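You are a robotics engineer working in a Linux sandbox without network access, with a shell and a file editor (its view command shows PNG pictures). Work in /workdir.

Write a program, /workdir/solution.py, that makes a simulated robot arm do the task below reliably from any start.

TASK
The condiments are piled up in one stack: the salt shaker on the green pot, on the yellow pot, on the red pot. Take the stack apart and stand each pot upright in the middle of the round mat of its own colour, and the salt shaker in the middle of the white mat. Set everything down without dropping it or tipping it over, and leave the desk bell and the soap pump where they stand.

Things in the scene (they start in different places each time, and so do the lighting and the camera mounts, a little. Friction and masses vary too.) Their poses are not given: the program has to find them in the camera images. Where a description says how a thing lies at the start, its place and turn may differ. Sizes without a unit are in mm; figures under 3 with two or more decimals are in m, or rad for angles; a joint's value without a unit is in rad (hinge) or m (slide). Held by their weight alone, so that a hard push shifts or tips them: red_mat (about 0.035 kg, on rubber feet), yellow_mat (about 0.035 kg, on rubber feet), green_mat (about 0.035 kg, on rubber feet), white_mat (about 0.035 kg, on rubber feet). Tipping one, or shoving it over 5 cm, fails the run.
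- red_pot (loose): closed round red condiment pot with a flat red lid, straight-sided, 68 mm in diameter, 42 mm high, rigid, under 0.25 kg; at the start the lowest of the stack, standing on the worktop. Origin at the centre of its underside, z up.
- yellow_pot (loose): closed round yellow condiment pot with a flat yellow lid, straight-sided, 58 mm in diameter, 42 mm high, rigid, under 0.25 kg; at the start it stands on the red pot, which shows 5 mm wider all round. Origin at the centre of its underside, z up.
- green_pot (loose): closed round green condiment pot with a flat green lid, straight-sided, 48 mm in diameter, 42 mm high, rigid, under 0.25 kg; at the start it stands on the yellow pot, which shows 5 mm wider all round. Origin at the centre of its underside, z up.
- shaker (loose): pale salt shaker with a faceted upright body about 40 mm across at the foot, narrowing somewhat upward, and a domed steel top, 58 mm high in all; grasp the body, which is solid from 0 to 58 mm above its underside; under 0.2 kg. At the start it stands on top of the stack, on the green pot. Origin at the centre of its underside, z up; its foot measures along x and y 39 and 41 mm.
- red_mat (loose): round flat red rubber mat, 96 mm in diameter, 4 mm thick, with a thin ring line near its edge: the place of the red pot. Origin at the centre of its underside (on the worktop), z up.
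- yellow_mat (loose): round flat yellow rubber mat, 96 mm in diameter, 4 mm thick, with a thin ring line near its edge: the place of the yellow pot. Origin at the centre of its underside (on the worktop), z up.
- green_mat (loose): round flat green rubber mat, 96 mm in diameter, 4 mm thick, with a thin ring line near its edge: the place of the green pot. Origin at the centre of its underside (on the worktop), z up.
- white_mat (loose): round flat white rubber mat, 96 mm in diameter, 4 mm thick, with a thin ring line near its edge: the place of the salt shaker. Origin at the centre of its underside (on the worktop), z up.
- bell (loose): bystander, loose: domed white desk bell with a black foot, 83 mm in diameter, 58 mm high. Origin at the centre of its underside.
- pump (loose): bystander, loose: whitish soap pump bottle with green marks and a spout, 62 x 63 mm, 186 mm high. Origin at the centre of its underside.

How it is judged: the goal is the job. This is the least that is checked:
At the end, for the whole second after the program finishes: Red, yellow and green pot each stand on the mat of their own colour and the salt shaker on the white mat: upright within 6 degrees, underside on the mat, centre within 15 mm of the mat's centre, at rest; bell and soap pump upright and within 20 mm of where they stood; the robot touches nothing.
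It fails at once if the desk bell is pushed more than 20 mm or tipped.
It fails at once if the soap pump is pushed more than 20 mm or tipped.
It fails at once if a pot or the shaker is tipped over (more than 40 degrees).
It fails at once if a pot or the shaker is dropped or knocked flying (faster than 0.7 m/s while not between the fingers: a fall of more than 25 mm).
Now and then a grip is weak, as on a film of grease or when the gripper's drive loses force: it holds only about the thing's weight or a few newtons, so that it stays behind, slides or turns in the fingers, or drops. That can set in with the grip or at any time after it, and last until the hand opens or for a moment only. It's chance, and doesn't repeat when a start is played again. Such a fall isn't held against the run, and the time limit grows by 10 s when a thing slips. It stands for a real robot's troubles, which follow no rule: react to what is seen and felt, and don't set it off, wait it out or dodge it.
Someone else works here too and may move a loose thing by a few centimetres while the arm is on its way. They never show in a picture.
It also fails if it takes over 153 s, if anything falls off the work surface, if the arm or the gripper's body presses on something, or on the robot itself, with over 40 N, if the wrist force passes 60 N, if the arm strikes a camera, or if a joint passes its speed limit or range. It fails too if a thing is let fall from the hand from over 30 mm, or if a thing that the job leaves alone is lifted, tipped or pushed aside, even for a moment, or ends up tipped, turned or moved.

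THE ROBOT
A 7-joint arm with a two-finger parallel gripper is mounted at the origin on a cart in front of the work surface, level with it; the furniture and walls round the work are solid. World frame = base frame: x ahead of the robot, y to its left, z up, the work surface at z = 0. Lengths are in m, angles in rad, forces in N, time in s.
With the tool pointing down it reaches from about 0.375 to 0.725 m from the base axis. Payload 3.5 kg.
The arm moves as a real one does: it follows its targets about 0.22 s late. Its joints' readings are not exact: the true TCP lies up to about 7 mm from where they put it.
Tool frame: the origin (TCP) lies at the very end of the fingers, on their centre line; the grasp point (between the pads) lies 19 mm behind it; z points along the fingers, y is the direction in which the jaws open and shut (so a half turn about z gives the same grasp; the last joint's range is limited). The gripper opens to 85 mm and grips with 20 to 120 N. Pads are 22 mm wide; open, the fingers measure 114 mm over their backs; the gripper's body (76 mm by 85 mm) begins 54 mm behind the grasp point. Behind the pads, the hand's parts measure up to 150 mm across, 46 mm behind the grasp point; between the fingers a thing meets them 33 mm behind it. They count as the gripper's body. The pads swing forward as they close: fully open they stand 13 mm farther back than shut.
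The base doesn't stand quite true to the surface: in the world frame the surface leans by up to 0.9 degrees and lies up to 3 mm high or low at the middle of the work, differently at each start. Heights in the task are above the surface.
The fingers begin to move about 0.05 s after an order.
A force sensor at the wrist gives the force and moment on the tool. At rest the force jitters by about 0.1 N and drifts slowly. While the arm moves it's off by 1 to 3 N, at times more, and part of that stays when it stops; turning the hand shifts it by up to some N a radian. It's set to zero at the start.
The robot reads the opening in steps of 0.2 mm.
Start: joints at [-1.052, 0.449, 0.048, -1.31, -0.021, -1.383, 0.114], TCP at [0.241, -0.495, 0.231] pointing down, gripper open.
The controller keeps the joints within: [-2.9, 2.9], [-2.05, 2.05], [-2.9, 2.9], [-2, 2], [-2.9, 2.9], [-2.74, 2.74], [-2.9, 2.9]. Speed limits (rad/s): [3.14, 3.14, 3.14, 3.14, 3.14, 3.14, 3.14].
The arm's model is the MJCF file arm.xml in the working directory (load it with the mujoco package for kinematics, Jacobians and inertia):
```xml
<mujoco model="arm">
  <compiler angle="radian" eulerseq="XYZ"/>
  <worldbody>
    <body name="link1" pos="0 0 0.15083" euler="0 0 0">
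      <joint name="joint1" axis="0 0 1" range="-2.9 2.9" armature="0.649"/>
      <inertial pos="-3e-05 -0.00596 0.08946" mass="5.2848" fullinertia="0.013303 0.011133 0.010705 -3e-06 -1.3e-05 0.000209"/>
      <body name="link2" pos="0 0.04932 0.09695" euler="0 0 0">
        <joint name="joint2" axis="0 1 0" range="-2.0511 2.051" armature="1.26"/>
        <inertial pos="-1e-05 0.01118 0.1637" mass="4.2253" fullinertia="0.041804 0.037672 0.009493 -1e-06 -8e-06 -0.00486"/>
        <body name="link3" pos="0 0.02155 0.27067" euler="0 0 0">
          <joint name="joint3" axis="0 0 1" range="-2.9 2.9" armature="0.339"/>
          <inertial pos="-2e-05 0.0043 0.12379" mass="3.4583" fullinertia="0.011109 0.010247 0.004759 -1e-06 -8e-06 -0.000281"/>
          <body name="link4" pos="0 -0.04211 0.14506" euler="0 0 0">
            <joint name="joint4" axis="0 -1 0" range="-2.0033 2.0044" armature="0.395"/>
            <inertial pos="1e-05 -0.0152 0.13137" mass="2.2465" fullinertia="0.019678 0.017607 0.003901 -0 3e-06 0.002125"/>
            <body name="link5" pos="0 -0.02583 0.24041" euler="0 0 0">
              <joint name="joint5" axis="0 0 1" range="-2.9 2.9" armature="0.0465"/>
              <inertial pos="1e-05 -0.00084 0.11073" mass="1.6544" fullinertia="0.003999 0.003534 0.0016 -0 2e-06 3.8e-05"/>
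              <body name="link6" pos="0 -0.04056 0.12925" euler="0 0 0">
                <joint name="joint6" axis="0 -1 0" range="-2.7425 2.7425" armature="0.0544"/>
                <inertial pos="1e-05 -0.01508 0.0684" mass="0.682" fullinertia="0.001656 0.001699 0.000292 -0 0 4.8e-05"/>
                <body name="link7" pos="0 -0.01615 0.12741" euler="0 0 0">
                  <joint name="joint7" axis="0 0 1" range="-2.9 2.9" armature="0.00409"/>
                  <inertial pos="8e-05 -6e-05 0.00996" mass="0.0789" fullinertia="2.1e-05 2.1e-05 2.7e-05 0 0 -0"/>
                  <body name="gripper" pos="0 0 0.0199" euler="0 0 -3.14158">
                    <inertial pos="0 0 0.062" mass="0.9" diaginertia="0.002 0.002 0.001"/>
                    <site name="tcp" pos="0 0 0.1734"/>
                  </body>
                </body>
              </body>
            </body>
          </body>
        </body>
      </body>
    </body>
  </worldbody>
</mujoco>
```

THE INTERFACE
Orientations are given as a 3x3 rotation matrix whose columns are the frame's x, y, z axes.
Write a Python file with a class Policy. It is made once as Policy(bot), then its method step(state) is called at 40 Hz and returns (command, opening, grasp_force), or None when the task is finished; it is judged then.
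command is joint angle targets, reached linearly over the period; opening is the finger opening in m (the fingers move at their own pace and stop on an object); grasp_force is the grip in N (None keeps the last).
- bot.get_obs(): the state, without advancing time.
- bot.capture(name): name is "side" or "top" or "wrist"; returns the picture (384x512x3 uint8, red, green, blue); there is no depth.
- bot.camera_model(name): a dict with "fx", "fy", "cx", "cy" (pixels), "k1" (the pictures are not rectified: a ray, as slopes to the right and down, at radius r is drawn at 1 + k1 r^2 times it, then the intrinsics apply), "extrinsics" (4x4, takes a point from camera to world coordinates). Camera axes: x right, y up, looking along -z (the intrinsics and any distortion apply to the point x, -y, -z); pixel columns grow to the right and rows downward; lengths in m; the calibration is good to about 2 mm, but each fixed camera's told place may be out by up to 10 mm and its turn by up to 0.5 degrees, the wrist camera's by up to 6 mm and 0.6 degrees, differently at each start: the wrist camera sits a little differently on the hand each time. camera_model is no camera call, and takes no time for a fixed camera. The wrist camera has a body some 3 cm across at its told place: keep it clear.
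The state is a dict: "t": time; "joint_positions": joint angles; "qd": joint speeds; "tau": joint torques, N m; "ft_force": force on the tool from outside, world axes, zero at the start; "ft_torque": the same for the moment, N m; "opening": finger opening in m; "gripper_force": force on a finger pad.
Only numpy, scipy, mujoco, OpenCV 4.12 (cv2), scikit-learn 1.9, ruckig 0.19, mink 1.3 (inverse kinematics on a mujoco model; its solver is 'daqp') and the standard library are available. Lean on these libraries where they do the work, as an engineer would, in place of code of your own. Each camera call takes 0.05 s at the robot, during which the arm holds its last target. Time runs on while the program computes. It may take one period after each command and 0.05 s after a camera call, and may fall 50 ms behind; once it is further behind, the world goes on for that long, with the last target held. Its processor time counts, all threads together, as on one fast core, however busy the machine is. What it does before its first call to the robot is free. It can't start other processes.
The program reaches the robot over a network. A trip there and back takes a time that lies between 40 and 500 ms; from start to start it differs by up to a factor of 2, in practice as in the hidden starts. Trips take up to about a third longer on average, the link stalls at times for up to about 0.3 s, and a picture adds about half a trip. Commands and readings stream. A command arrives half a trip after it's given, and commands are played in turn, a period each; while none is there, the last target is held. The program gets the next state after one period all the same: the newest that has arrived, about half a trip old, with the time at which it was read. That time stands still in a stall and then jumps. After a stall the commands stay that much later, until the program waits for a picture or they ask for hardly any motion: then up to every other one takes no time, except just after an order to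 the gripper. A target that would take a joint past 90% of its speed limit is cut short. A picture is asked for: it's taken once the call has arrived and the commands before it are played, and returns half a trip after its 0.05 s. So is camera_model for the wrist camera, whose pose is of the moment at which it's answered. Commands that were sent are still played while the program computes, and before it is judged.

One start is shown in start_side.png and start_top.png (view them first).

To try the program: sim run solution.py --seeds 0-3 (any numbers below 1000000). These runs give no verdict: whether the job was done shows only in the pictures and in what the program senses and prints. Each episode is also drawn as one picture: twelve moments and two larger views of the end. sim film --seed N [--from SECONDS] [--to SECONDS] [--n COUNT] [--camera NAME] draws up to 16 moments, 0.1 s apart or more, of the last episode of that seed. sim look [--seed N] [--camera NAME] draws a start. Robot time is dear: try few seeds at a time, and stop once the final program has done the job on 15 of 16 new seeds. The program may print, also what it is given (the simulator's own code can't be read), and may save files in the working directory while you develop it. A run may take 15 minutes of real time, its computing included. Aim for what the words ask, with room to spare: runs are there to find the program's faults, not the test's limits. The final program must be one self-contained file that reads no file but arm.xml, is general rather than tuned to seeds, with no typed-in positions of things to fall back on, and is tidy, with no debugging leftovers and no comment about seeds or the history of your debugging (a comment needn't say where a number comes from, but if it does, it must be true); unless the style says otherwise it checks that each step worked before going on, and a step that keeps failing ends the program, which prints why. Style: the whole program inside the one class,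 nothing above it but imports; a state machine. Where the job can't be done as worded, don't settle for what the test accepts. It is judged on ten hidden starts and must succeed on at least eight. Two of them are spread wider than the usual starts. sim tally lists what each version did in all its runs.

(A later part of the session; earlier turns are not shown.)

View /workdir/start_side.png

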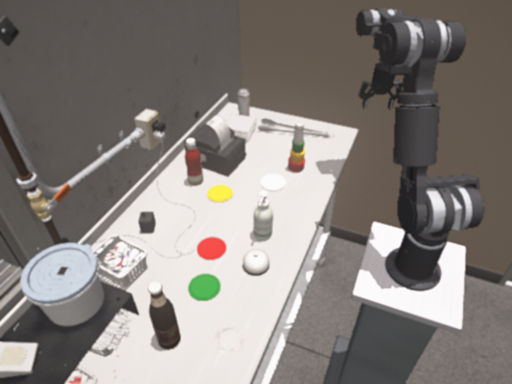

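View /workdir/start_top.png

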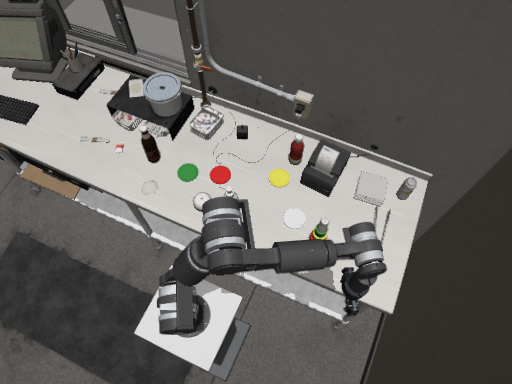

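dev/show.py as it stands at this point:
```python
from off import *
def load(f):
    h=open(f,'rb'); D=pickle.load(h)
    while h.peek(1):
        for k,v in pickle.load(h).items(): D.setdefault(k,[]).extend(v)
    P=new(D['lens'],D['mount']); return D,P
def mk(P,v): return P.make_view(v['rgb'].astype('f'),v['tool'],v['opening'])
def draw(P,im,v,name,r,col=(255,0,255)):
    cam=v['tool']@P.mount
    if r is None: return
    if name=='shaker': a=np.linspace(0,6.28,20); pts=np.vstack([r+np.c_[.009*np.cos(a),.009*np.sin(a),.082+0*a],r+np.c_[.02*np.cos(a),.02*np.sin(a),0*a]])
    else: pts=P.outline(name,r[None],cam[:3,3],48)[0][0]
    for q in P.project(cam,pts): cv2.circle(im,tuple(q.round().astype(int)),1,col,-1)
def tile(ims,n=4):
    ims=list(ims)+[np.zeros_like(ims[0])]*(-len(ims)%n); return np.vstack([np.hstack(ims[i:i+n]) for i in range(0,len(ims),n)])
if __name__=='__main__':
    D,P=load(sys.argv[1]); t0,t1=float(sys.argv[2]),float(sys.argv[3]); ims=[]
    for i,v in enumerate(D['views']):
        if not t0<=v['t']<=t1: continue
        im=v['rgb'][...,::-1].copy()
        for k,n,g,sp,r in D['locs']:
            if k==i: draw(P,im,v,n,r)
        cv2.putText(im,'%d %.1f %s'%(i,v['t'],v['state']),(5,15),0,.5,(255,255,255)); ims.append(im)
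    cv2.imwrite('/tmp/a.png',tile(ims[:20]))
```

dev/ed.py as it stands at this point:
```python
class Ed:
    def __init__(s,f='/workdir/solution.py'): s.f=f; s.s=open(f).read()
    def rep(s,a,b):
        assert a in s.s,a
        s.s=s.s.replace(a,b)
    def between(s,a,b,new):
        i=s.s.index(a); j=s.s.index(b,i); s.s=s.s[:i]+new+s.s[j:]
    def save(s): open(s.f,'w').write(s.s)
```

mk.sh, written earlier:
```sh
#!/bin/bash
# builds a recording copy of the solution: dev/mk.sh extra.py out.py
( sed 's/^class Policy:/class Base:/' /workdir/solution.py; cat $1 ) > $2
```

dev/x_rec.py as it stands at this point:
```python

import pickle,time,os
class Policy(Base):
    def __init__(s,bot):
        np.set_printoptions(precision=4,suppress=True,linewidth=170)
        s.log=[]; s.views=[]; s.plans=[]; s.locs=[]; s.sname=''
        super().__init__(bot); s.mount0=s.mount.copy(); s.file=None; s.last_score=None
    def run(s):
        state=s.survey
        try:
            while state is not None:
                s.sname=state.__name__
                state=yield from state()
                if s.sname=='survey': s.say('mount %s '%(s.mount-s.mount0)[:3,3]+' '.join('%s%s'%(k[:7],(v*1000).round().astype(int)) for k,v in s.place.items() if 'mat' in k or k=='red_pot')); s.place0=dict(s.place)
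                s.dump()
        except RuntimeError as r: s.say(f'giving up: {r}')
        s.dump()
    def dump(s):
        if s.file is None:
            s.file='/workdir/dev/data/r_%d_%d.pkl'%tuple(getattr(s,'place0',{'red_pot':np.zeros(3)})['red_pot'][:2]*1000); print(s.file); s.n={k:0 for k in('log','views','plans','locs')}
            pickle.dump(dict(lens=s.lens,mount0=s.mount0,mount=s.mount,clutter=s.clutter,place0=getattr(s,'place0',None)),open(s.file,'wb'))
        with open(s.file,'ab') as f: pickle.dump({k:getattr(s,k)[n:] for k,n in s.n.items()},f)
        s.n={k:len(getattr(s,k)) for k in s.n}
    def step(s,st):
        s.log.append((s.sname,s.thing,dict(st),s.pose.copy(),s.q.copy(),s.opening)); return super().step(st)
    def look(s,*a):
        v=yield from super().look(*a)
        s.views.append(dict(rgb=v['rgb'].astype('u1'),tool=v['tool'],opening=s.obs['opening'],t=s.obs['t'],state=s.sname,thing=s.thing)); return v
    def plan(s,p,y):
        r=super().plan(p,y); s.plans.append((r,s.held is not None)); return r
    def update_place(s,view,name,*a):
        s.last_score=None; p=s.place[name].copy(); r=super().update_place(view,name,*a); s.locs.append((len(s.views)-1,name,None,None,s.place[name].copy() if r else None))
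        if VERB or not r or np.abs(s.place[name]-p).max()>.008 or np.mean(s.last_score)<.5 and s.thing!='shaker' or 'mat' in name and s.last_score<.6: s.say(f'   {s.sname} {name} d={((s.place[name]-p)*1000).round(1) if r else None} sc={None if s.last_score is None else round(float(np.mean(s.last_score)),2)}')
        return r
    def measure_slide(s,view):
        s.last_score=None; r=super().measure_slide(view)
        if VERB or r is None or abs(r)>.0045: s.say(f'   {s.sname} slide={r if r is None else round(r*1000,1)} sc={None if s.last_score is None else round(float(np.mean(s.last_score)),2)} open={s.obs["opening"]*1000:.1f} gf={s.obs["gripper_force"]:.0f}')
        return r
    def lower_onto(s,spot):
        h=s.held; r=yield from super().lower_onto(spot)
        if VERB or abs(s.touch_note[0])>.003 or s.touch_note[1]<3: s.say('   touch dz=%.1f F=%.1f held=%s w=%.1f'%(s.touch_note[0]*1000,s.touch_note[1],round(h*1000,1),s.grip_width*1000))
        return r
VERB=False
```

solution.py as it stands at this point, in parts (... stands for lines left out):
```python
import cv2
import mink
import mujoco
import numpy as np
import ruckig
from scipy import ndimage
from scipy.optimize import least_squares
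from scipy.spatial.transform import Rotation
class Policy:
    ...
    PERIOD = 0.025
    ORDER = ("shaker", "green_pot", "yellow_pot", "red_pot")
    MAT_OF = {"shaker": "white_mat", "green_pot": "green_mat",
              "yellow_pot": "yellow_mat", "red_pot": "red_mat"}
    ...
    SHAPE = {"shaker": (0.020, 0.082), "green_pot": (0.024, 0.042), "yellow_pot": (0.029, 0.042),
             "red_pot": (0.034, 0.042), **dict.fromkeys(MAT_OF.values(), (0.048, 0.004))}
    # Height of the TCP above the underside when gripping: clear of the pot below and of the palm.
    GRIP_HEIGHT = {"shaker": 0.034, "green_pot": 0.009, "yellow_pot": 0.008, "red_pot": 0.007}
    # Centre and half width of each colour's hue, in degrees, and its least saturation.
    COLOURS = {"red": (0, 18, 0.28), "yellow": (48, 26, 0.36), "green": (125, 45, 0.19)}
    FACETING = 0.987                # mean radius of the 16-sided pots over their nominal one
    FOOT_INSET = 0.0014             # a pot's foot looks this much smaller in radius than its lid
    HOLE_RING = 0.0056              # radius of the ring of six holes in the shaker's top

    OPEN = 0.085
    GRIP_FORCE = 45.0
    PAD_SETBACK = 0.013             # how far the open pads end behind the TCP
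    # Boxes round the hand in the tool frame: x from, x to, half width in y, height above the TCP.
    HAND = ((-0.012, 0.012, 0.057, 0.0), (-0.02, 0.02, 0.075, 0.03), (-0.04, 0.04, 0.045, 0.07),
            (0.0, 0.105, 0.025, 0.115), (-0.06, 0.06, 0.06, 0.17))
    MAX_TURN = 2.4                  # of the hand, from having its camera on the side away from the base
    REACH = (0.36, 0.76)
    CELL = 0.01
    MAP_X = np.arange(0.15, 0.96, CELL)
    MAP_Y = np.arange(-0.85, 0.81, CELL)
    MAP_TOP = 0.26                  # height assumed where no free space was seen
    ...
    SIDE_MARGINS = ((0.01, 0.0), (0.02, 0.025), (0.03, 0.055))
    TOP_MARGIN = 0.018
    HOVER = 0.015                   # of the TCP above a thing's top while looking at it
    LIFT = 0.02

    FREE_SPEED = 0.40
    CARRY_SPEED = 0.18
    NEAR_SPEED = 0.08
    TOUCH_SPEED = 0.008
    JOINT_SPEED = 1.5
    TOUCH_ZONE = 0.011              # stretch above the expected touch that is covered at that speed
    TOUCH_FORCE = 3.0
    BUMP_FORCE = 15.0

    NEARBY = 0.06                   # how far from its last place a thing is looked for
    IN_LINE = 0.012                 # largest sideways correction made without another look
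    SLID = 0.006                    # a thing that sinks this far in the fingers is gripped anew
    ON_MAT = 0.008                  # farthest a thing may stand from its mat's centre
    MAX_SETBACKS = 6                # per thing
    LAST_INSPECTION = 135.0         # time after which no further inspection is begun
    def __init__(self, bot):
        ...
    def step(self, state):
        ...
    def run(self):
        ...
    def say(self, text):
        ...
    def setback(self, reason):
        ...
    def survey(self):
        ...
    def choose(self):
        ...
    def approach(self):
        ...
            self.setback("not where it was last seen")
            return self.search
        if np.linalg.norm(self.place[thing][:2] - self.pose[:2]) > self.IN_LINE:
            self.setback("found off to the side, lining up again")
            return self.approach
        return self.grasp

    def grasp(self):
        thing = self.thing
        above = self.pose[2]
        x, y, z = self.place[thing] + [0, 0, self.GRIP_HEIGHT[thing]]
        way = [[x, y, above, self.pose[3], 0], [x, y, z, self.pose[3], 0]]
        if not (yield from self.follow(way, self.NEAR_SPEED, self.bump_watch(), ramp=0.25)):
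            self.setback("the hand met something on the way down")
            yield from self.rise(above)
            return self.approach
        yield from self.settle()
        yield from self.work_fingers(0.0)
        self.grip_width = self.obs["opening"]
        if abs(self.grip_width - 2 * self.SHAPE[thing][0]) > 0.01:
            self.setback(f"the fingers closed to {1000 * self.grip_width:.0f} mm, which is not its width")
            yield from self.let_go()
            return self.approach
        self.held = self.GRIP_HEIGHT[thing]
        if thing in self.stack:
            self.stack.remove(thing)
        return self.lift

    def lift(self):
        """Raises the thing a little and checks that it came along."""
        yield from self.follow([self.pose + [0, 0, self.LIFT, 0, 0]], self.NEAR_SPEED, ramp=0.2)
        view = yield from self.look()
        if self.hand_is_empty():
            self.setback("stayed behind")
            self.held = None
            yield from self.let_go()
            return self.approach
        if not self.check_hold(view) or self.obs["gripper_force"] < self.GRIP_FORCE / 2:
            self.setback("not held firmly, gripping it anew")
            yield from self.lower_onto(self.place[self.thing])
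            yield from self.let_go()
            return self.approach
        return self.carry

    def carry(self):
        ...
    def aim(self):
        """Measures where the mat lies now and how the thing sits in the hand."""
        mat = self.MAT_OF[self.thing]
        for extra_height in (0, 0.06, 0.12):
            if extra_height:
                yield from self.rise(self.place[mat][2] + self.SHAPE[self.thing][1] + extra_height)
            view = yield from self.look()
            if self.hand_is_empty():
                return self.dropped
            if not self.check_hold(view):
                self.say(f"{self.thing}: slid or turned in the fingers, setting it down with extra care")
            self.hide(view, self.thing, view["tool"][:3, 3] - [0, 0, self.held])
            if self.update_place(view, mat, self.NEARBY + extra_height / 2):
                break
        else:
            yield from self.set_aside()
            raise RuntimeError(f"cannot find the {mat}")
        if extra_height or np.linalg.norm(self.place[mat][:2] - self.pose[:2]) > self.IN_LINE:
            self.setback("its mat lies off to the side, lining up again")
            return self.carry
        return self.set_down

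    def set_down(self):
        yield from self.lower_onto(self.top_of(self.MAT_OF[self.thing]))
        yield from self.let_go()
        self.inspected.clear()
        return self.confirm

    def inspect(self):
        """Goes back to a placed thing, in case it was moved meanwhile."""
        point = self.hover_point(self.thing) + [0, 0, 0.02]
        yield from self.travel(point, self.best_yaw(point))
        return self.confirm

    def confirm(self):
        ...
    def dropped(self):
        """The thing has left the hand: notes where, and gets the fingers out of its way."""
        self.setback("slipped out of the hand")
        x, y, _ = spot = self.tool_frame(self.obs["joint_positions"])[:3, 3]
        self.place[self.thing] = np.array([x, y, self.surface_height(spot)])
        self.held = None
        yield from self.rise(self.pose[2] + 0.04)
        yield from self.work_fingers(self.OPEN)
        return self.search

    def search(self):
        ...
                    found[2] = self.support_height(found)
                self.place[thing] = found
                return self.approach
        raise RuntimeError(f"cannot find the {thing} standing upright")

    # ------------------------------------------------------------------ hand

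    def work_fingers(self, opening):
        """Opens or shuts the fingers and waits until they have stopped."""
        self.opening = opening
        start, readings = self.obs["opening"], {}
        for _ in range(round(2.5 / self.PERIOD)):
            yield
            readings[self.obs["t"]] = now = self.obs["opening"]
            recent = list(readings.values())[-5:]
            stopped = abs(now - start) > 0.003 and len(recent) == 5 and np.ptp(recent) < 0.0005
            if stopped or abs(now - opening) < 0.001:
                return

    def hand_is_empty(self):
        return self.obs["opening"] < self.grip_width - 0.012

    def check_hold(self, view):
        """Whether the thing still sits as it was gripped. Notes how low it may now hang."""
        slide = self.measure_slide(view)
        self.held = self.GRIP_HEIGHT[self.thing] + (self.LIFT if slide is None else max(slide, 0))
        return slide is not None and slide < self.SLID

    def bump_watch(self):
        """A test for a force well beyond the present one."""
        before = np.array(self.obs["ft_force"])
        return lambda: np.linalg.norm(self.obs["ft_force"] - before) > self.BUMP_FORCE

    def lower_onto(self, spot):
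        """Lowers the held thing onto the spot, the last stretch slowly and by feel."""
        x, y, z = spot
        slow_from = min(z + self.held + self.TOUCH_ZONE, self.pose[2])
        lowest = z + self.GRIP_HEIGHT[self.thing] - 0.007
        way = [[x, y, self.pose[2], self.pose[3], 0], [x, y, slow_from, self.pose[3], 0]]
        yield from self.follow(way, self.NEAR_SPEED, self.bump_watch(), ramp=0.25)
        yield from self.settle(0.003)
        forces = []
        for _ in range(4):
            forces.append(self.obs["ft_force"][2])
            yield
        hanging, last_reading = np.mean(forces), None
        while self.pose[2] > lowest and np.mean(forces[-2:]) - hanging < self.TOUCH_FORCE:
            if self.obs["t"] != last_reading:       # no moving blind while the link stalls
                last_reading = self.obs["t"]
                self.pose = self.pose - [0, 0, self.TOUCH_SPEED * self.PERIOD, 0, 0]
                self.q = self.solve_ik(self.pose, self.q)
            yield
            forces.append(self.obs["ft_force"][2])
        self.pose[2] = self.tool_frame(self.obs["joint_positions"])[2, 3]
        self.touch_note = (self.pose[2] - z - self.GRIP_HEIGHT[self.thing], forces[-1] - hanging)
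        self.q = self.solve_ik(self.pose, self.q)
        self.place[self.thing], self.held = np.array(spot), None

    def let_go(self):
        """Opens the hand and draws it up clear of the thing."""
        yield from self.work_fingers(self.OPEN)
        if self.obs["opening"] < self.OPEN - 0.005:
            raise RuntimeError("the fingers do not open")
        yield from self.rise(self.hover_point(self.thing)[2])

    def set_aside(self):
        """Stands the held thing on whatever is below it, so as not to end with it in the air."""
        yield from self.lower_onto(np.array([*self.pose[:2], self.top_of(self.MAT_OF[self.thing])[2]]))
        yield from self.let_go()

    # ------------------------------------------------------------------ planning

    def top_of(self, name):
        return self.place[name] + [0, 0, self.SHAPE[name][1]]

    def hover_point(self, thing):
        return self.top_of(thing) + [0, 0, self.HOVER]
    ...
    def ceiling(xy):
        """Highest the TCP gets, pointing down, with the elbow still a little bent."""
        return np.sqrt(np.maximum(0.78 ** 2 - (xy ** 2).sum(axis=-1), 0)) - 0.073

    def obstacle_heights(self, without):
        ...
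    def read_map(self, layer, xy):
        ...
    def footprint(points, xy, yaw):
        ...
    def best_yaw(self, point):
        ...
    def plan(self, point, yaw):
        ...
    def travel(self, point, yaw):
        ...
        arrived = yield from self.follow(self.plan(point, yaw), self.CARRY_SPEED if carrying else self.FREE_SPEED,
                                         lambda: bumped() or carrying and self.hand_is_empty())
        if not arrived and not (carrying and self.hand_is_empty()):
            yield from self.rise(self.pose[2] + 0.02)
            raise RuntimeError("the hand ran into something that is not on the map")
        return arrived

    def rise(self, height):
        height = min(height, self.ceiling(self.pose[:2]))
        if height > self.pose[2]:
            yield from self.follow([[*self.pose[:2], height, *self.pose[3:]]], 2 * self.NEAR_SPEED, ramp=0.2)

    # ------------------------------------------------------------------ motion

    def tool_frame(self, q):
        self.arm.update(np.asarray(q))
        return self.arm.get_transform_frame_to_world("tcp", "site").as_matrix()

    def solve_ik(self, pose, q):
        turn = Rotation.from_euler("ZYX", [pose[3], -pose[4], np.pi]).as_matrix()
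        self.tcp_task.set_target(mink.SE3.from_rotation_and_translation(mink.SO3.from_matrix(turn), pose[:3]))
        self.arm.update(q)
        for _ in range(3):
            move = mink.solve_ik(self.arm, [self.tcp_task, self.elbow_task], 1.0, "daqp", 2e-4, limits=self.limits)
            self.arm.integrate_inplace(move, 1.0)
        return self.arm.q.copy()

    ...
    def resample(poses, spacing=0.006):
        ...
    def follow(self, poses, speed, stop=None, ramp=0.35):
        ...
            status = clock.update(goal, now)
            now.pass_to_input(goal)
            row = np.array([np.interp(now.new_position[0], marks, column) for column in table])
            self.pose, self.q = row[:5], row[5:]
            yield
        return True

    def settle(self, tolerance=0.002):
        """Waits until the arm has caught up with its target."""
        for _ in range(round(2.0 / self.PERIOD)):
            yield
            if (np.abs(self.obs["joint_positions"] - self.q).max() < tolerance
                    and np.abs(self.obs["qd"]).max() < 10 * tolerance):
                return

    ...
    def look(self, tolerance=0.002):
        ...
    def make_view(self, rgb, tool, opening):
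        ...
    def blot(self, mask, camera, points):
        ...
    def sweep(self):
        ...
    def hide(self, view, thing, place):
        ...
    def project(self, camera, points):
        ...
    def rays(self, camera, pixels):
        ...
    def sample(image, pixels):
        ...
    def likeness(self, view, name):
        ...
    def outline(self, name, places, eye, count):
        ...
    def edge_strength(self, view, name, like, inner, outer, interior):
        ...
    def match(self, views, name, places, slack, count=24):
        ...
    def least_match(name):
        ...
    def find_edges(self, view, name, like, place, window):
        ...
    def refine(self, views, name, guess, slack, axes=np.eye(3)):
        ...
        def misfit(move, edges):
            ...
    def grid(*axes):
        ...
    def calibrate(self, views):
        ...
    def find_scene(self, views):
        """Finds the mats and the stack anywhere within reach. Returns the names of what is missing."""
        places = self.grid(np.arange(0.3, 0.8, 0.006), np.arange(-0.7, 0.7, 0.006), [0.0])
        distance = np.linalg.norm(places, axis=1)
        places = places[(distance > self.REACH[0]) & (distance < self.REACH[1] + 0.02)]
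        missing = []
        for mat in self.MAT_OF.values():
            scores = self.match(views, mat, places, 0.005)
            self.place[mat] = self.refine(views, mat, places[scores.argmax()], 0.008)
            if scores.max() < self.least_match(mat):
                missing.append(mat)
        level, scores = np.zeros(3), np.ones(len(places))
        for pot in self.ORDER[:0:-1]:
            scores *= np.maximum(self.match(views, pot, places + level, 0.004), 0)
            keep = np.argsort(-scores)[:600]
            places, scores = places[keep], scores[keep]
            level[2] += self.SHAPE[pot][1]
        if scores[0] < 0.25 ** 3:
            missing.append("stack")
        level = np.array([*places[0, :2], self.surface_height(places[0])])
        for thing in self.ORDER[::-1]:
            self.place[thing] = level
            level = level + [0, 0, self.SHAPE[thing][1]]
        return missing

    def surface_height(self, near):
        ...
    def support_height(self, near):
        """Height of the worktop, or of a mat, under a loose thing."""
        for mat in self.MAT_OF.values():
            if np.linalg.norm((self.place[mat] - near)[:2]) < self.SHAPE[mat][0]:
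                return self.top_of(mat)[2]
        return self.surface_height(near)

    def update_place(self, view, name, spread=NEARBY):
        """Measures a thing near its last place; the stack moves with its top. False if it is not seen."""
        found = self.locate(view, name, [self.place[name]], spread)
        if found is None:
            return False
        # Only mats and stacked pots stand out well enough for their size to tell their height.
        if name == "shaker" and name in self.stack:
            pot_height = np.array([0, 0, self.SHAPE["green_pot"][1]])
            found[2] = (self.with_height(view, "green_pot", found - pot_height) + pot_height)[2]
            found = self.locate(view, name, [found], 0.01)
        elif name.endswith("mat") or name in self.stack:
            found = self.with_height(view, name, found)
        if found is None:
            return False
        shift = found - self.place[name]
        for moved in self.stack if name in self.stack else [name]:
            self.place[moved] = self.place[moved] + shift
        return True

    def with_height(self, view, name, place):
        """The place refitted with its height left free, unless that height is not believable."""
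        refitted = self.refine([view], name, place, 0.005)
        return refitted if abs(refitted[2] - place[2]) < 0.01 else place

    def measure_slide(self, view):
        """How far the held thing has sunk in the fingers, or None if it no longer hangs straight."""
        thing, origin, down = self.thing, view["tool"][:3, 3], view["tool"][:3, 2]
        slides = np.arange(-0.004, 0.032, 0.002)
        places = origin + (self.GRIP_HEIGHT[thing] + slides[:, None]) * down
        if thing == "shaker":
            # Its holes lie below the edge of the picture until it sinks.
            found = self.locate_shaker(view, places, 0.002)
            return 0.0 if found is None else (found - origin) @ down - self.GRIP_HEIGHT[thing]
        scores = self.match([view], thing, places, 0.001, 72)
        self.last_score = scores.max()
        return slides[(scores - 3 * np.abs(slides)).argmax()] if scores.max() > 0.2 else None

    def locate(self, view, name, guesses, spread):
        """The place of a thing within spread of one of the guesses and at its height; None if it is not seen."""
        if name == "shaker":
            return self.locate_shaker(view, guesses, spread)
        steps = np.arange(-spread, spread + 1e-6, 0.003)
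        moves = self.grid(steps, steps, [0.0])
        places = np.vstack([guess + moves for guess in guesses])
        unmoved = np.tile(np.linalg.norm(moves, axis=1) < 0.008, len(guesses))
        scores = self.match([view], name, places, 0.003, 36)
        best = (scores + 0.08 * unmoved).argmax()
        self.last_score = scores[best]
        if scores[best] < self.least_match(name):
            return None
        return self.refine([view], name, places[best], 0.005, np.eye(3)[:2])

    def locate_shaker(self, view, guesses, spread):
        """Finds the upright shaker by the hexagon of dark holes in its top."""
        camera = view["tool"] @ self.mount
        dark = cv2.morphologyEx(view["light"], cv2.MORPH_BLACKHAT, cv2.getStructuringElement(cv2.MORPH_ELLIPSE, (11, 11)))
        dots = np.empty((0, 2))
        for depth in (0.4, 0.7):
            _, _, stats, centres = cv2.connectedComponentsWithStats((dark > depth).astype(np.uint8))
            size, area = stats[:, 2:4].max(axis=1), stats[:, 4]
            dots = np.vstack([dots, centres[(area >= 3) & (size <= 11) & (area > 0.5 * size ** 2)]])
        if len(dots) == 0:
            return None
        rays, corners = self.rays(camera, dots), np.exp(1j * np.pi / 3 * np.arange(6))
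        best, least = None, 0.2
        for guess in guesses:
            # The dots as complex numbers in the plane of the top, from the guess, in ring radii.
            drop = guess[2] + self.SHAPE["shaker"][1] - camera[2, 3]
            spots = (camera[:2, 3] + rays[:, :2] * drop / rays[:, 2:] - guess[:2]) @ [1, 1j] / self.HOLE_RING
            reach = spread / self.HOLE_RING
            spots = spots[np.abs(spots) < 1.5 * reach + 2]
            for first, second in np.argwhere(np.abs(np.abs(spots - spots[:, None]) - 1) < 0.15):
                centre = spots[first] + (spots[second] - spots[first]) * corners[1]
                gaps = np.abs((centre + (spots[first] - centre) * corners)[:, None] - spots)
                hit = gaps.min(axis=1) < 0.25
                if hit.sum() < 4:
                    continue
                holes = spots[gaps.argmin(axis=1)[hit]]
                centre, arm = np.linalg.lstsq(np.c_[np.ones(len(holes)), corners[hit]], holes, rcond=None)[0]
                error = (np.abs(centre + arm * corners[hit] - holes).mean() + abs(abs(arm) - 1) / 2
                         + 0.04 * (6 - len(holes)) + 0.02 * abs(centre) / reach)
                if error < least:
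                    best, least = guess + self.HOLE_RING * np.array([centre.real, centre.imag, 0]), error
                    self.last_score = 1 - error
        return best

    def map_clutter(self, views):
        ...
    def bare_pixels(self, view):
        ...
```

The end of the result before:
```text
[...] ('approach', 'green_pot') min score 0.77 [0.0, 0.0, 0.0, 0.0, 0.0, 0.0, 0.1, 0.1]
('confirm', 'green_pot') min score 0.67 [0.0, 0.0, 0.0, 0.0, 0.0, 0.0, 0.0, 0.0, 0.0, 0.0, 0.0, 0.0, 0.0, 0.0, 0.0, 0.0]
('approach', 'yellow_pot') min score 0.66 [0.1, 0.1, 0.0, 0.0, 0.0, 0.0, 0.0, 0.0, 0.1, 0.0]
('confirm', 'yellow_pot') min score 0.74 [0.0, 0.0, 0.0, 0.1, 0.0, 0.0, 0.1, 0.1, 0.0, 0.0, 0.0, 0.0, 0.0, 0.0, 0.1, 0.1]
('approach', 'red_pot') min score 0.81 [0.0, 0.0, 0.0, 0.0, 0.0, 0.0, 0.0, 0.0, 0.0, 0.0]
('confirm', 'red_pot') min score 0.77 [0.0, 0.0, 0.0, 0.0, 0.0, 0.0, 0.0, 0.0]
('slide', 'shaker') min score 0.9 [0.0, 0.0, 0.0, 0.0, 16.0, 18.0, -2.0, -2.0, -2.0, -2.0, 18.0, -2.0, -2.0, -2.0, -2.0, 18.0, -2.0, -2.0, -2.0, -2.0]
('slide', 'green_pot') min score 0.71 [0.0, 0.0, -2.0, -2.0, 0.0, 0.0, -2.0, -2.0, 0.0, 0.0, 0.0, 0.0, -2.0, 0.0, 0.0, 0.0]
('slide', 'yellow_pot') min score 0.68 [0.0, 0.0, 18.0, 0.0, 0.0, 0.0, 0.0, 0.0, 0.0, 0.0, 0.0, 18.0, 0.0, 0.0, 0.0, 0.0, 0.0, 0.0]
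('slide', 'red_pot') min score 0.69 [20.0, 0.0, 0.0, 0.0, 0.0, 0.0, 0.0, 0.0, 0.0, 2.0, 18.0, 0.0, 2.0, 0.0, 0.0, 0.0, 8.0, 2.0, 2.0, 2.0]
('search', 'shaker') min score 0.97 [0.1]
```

```bash
cd /workdir; cat > dev/ring.py <<'E'
from show import *
for f in sorted(glob.glob('dev/data/r_*')):
    D,P=load(f); o=[]
    for k,n,g,sp,r in D['locs']:
        v=D['views'][k]
        if n=='shaker' and r is not None:
            z=P.locate_shaker(mk(P,v),[r+[0,0,d] for d in np.arange(-.012,.012,.0005)],.5); o.append('%s %.1f'%(v['state'][:4],(z-r)[2]*1e3))
        if n=='green_pot' and v['thing']=='green_pot' and v['state']=='approach': o.append('green %.1f'%((r[2]+.042-zs)*1e3))
        if n=='shaker' and v['state']=='approach' and r is not None: zs=r[2]
    L=D['log']; F=np.array([np.linalg.norm(l[2]['ft_force']) for l in L]); i=F.argmax()
    print(f[9:],o,'peak %.0f'%F[i],L[i][0],L[i][1],round(L[i][2]['t'],1))
E
python dev/ring.py
```

```text
r_444_-9.pkl ['appr -0.5', 'conf -2.0', 'green 0.7', 'conf -3.0'] peak 23 grasp red_pot 54.1
r_468_-99.pkl ['sear 5.0'] peak 4 survey None 5.6
r_522_-69.pkl ['appr 1.5', 'conf 0.0', 'green 0.3', 'conf 1.5'] peak 44 grasp red_pot 65.2
r_528_-141.pkl ['appr 2.5', 'appr 3.0', 'appr 2.5', 'conf -1.0', 'green 2.2', 'conf -0.5'] peak 42 grasp red_pot 75.1
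r_534_32.pkl ['appr 2.0', 'conf -1.0', 'green 1.0', 'conf -3.0'] peak 43 grasp red_pot 54.6
r_552_242.pkl ['appr 3.0', 'appr 3.0', 'conf -1.0', 'green 2.1', 'conf -1.0'] peak 41 grasp red_pot 64.8
r_630_-357.pkl ['appr 1.5', 'conf 0.5', 'green 1.5', 'conf -1.5'] peak 38 grasp red_pot 76.0
r_636_14.pkl ['appr 1.5', 'appr 1.0', 'conf -0.5', 'green 1.7', 'conf -1.0'] peak 38 grasp red_pot 67.6
r_684_-117.pkl ['appr 3.5', 'conf 0.0', 'green 3.2', 'conf -2.5'] peak 31 grasp red_pot 63.2
```

```bash
cd /workdir/dev; python - <<'E'
from ed import Ed
e=Ed()
e.between("    def update_place(","    def measure_slide(",'''    def update_place(self, view, name, spread=NEARBY):
        """Measures a thing near its last place; the stack moves with its top. False if it is not seen."""
        found = self.locate(view, name, [self.place[name]], spread)
        if found is None:
            return False
        # Heights are taken from apparent size, but not those of things standing on a known support.
        if name.endswith("mat") or name in self.stack:
            if name == "shaker":
                refitted = self.locate_shaker(view, found + self.grid([0.0], [0.0], np.arange(-8, 9) / 1000), self.NEARBY)
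            else:
                refitted = self.refine([view], name, found, 0.005)
            if refitted is not None and abs(refitted[2] - found[2]) < 0.01:
                found = refitted
        shift = found - self.place[name]
        for moved in self.stack if name in self.stack else [name]:
            self.place[moved] = self.place[moved] + shift
        return True

''')
e.rep("HOLE_RING = 0.0056 ","HOLE_RING = 0.00557")
e.rep("if scores[0] < 0.25 ** 3:","if scores[0] < 0.15 ** 3:")
e.rep("        self.last_score = scores.max()\n","")
e.rep("        self.last_score = scores[best]\n","")
e.rep("                    self.last_score = 1 - error\n","")
e.rep("        return np.sqrt(np.maximum(0.78 ** 2 - (xy ** 2).sum(axis=-1), 0)) - 0.073",
"""        stretch, sideways, wrist_drop = 0.781, 0.054, 0.073
        return np.sqrt(np.maximum(stretch ** 2 + sideways ** 2 - (xy ** 2).sum(axis=-1), 0)) - wrist_drop""")
e.between("    def grasp(self):","        self.grip_width = self.obs",'''    def grasp(self):
        """Goes down round the thing and closes the fingers on it."""
        thing, above = self.thing, self.pose[2]
        goal = self.place[thing] + [0, 0, self.GRIP_HEIGHT[thing]]
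        if not (yield from self.descend(goal, self.NEAR_SPEED, self.bump_watch())):
            self.setback("the hand met something on the way down")
            yield from self.rise(above)
            return self.approach
        yield from self.settle()
        while self.opening > 2 * self.SHAPE[thing][0] - 0.01:
            self.opening -= self.CLOSING_SPEED * self.PERIOD
            yield
        yield from self.work_fingers(0.0)
''')
e.between("    def work_fingers(","    def hand_is_empty",'''    def work_fingers(self, opening):
        """Opens or shuts the fingers and waits until they are there or have stopped on something."""
        self.opening = opening
        readings = {}
        for _ in range(round(2.5 / self.PERIOD)):
            yield
            readings[self.obs["t"]] = now = self.obs["opening"]
            recent = list(readings.values())[-8:]
            squeezing = opening < now and self.obs["gripper_force"] > 1
            if abs(now - opening) < 0.001 or squeezing and len(recent) == 8 and np.ptp(recent) < 0.0005:
                return

    def grip_is_weak(self):
        return self.obs["gripper_force"] < self.GRIP_FORCE / 2

''')
e.rep('''        if not self.check_hold(view) or self.obs["gripper_force"] < self.GRIP_FORCE / 2:
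            self.setback("not held firmly, gripping it anew")
            yield from self.lower_onto(self.place[self.thing])
''','''        if not self.check_hold(view) or self.grip_is_weak():
            self.setback("not held firmly, gripping it anew")
            if not (yield from self.lower_onto(self.place[self.thing])):
                return self.dropped
''')
e.rep('''    def set_down(self):
        yield from self.lower_onto(self.top_of(self.MAT_OF[self.thing]))
        yield from self.let_go()
        self.inspected.clear()
''','''    def set_down(self):
        """Stands the thing on its mat and lets go."""
        self.inspected.clear()
        if not (yield from self.lower_onto(self.top_of(self.MAT_OF[self.thing]))):
            return self.dropped
        yield from self.let_go()
''')
e.between("    def lower_onto(","    def let_go(",'''    def lower_onto(self, spot):
        """Lowers the held thing onto the spot, the last stretch slowly and by feel. False if it is lost."""
        slow_from = min(spot[2] + self.held + self.TOUCH_ZONE, self.pose[2])
        lowest = spot[2] + self.GRIP_HEIGHT[self.thing] - 0.007
        bumped = self.bump_watch()
        yield from self.descend([*spot[:2], slow_from], self.LOWERING_SPEED, lambda: bumped() or self.grip_is_weak())
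        yield from self.settle(0.003)
        forces = []
        for _ in range(4):
            forces.append(self.obs["ft_force"][2])
            yield
        hanging, last_reading = np.mean(forces), None
        while self.pose[2] > lowest and np.mean(forces[-2:]) - hanging < self.TOUCH_FORCE and not self.hand_is_empty():
            if self.obs["t"] != last_reading:       # no moving blind while the link stalls
                last_reading = self.obs["t"]
                self.set_height(self.pose[2] - self.TOUCH_SPEED * self.PERIOD)
            yield
            forces.append(self.obs["ft_force"][2])
        self.set_height(self.measured_tcp()[2])
        self.place[self.thing], self.held = np.array([*self.pose[:2], spot[2]]), None
        return not self.hand_is_empty()

''')
e.between("    def set_aside(","    # ------------------------------------------------------------------ planning","")
e.rep('''            yield from self.set_aside()
''','''            yield from self.lower_onto(self.top_of(mat))
            yield from self.let_go()
''')
e.rep('''        x, y, _ = spot = self.tool_frame(self.obs["joint_positions"])[:3, 3]
        self.place[self.thing] = np.array([x, y, self.surface_height(spot)])
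''','''        spot = self.measured_tcp()
        self.place[self.thing] = np.array([*spot[:2], self.surface_height(spot)])
''')
e.rep('''    def solve_ik(self, pose, q):''','''    def measured_tcp(self):
        return self.tool_frame(self.obs["joint_positions"])[:3, 3]

    def solve_ik(self, pose, q):''')
i=e.s.index("    def rise(self"); j=e.s.index("    # ------------------------------------------------------------------ motion")
rise=e.s[i:j]; e.s=e.s[:i]+e.s[j:]
e.rep('''    def settle(self''',rise+'''    def descend(self, point, speed, stop):
        """Lines up over the point and goes down to it. If stop() cuts that short, holds the height reached."""
        yaw = self.pose[3]
        yield from self.follow([[*point[:2], self.pose[2], yaw, 0]], self.NEAR_SPEED, ramp=0.1)
        arrived = yield from self.follow([[*point, yaw, 0]], speed, stop, ramp=0.2)
        if not arrived:
            self.set_height(self.measured_tcp()[2])
        return arrived

    def set_height(self, height):
        self.pose = np.array([*self.pose[:2], height, *self.pose[3:]])
        self.q = self.solve_ik(self.pose, self.q)

    def settle(self''')
e.rep('''    TOUCH_SPEED = 0.008
''','''    LOWERING_SPEED = 0.05
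    CLOSING_SPEED = 0.05
    TOUCH_SPEED = 0.008
''')
e.save()
e=Ed('x_rec.py')
e.between("    def update_place(","VERB=False",'''    def match(s,*a):
        r=super().match(*a); s.last_score=r.max(); return r
    def update_place(s,view,name,*a):
        s.last_score=1; p=s.place[name].copy(); r=super().update_place(view,name,*a); s.locs.append((len(s.views)-1,name,None,None,s.place[name].copy() if r else None))
        if VERB or not r or np.abs(s.place[name]-p).max()>.009 or s.last_score<.58: s.say(f'   {s.sname} {name} d={((s.place[name]-p)*1000).round(1) if r else None} sc={s.last_score:.2f}')
        return r
    def measure_slide(s,view):
        s.last_score=1; r=super().measure_slide(view)
        if VERB or r is None or abs(r)>.0045: s.say(f'   {s.sname} slide={r if r is None else round(r*1000,1)} sc={s.last_score:.2f} open={s.obs["opening"]*1000:.1f} gf={s.obs["gripper_force"]:.0f}')
        return r
    def lower_onto(s,spot):
        h=s.held; z=spot[2]; r=yield from super().lower_onto(spot); dz=s.pose[2]-z-s.GRIP_HEIGHT[s.thing]
        if VERB or abs(dz)>.003: s.say('   touch dz=%.1f F=%.1f held=%.1f w=%.1f'%(dz*1000,s.obs['ft_force'][2],h*1000,s.grip_width*1000))
        return r
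    def best_yaw(s,point):
        y=super().best_yaw(point); H=s.obstacle_heights(s.thing); g=[]
        for level in np.unique(s.hand[:,2]):
            room=ndimage.distance_transform_edt(H<=max(point[2]+level,.02))*s.CELL
            g.append(s.read_map(room,s.footprint(s.hand[s.hand[:,2]==level],point[:2],np.array([y]))).min())
        if min(g)<.025: s.say('   tight %s %s'%(s.sname,np.round(g,3)))
        return y
''')
e.save()
open('x_drop.py','w').write(open('x_rec.py').read()+'''
Rec=Policy
class Policy(Rec):
    done=set()
    def carry(s):
        if s.thing in s.done: return (yield from super().carry())
        s.done.add(s.thing); top=s.top_of(s.MAT_OF[s.thing]); goal=top+[0,0,s.SHAPE[s.thing][1]+.008]
        path=s.plan(goal,s.best_yaw(top+[0,0,s.held])); off={'shaker':.08,'green_pot':.02,'yellow_pot':.045,'red_pot':.1}[s.thing]
        k=np.argmax(np.linalg.norm(path[:,:2]-goal[:2],axis=1)<off)
        yield from s.follow(path[:k+1],s.CARRY_SPEED); yield from s.settle()
        yield from s.lower_onto(np.array([*s.pose[:2],top[2]-(.004 if off>.07 else 0)])); yield from s.let_go()
        yield from s.follow([s.pose+[.02,-.03,.01,0,0]],.2); yield from s.work_fingers(0.); yield from s.settle()
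        return s.dropped
''')
E
cd ..; mv dev/data/r_* dev/old/; dev/mk.sh dev/x_drop.py dev/td.py; sim run dev/td.py --seeds 9,0
```

```text
seed 9: ran (87.13 s, 3.52 s of it while the program computed)
  peaks (forces smoothed over 0.04 s; joint_speed as a share of its limit): {'wrist_N': 16.6, 'joint_speed': 0.48}; upsets: ['red_mat was moved 22 mm at 23.3 s']
  printed:
    [ 11.8 s] mount [ 0.0015 -0.003   0.0005] white_m[574  27  -7] green_m[520 279  -9] yellow_[621 353 -10] red_mat[439  50  -8] red_pot[ 468 -100   -8]
    /workdir/dev/data/r_468_-99.pkl
    [ 29.7 s] shaker: slipped out of the hand
    [ 32.3 s]    tight approach [0.036 0.036 0.022 0.1   0.13 ]
    [ 47.5 s] shaker: on its mat, 0.9 mm from the middle
    [ 49.2 s]    approach green_pot d=[-12.4  -9.4   0.3] sc=0.66
    [ 49.2 s] green_pot: found off to the side, lining up again
    [ 60.4 s]    touch dz=4.1 F=3.3 held=9.0 w=47.1
    [ 62.9 s] green_pot: slipped out of the hand
    [ 67.0 s]    approach green_pot d=[-2.3 21.5  0. ] sc=0.60
    [ 67.0 s] green_pot: found off to the side, lining up again
    [ 68.2 s]    approach green_pot d=[-7.4  8.6  0. ] sc=0.57
    [ 71.3 s] green_pot: the fingers closed to 0 mm, which is not its width
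    [ 73.6 s]    approach green_pot d=[-0.8 -3.   0. ] sc=0.55
    [ 76.4 s] green_pot: the fingers closed to 1 mm, which is not its width
    [ 78.3 s]    approach green_pot d=[-0.3 -0.8  0. ] sc=0.54
    [ 81.1 s] green_pot: the fingers closed to 1 mm, which is not its width
    [ 83.0 s]    approach green_pot d=[-0.3 -0.3  0. ] sc=0.55
    [ 85.8 s] green_pot: the fingers closed to 1 mm, which is not its width
    [ 85.8 s] giving up: too many setbacks with the green_pot, the last: the fingers closed to 1 mm, which is not its width
seed 0: stopped at 163.01 s: out of time (163.01 s, 4.18 s of it while the program computed)
  peaks (forces smoothed over 0.04 s; joint_speed as a share of its limit): {'wrist_N': 15.98, 'joint_speed': 0.48}
  printed:
    [ 11.7 s] mount [ 0.0045 -0.0023  0.001 ] white_m[540  10  -1] green_m[410 162  -1] yellow_[549 363   2] red_mat[ 626 -264   -3] red_pot[636 254   1]
    /workdir/dev/data/r_636_254.pkl
    [ 22.0 s]    lift slide=18.0 sc=1.00 open=30.3 gf=8
    [ 22.0 s] shaker: not held firmly, gripping it anew
    [ 26.0 s]    touch dz=-4.2 F=2.6 held=52.0 w=32.5
    [ 41.1 s] shaker: slipped out of the hand
    [ 51.1 s]    aim white_mat d=[-0.  -1.3  0.5] sc=0.45
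    [ 56.2 s]    confirm white_mat d=None sc=0.42
    [ 56.2 s] shaker: no mat seen under it
    [ 61.7 s]    aim white_mat d=None sc=0.41
    [ 62.9 s] shaker: its mat lies off to the side, lining up again
    [ 69.5 s]    confirm white_mat d=[ 0.2 -0.   0.6] sc=0.55
    [ 69.5 s] shaker: on its mat, 0.5 mm from the middle
    [ 75.1 s] green_pot: not held firmly, gripping it anew
    [ 91.2 s] green_pot: slipped out of the hand
    [105.4 s] green_pot: on its mat, 1.0 mm from the middle
    [110.9 s]    tight carry [0.045 0.032 0.032 0.073 0.02 ]
    [118.1 s] yellow_pot: slipped out of the hand
    [122.0 s]    approach yellow_pot d=[-0.2 -0.5  0. ] sc=0.53
    [125.4 s]    tight carry [0.045 0.032 0.032 0.073 0.02 ]
    [131.7 s] yellow_pot: on its mat, 0.2 mm from the middle
    [137.0 s]    tight carry [0.04  0.03  0.022 0.071 0.01 ]
    [147.6 s] red_pot: slipped out of the hand
    [152.2 s]    tight approach [0.04  0.02  0.05  0.067 0.04 ]
    [158.0 s]    tight carry [0.04  0.03  0.022 0.071 0.01 ]
seed 0 drawn, picture: /workdir/pics/film_22_0.png
seed 9 drawn, picture: /workdir/pics/film_22_9.png
2 run
```

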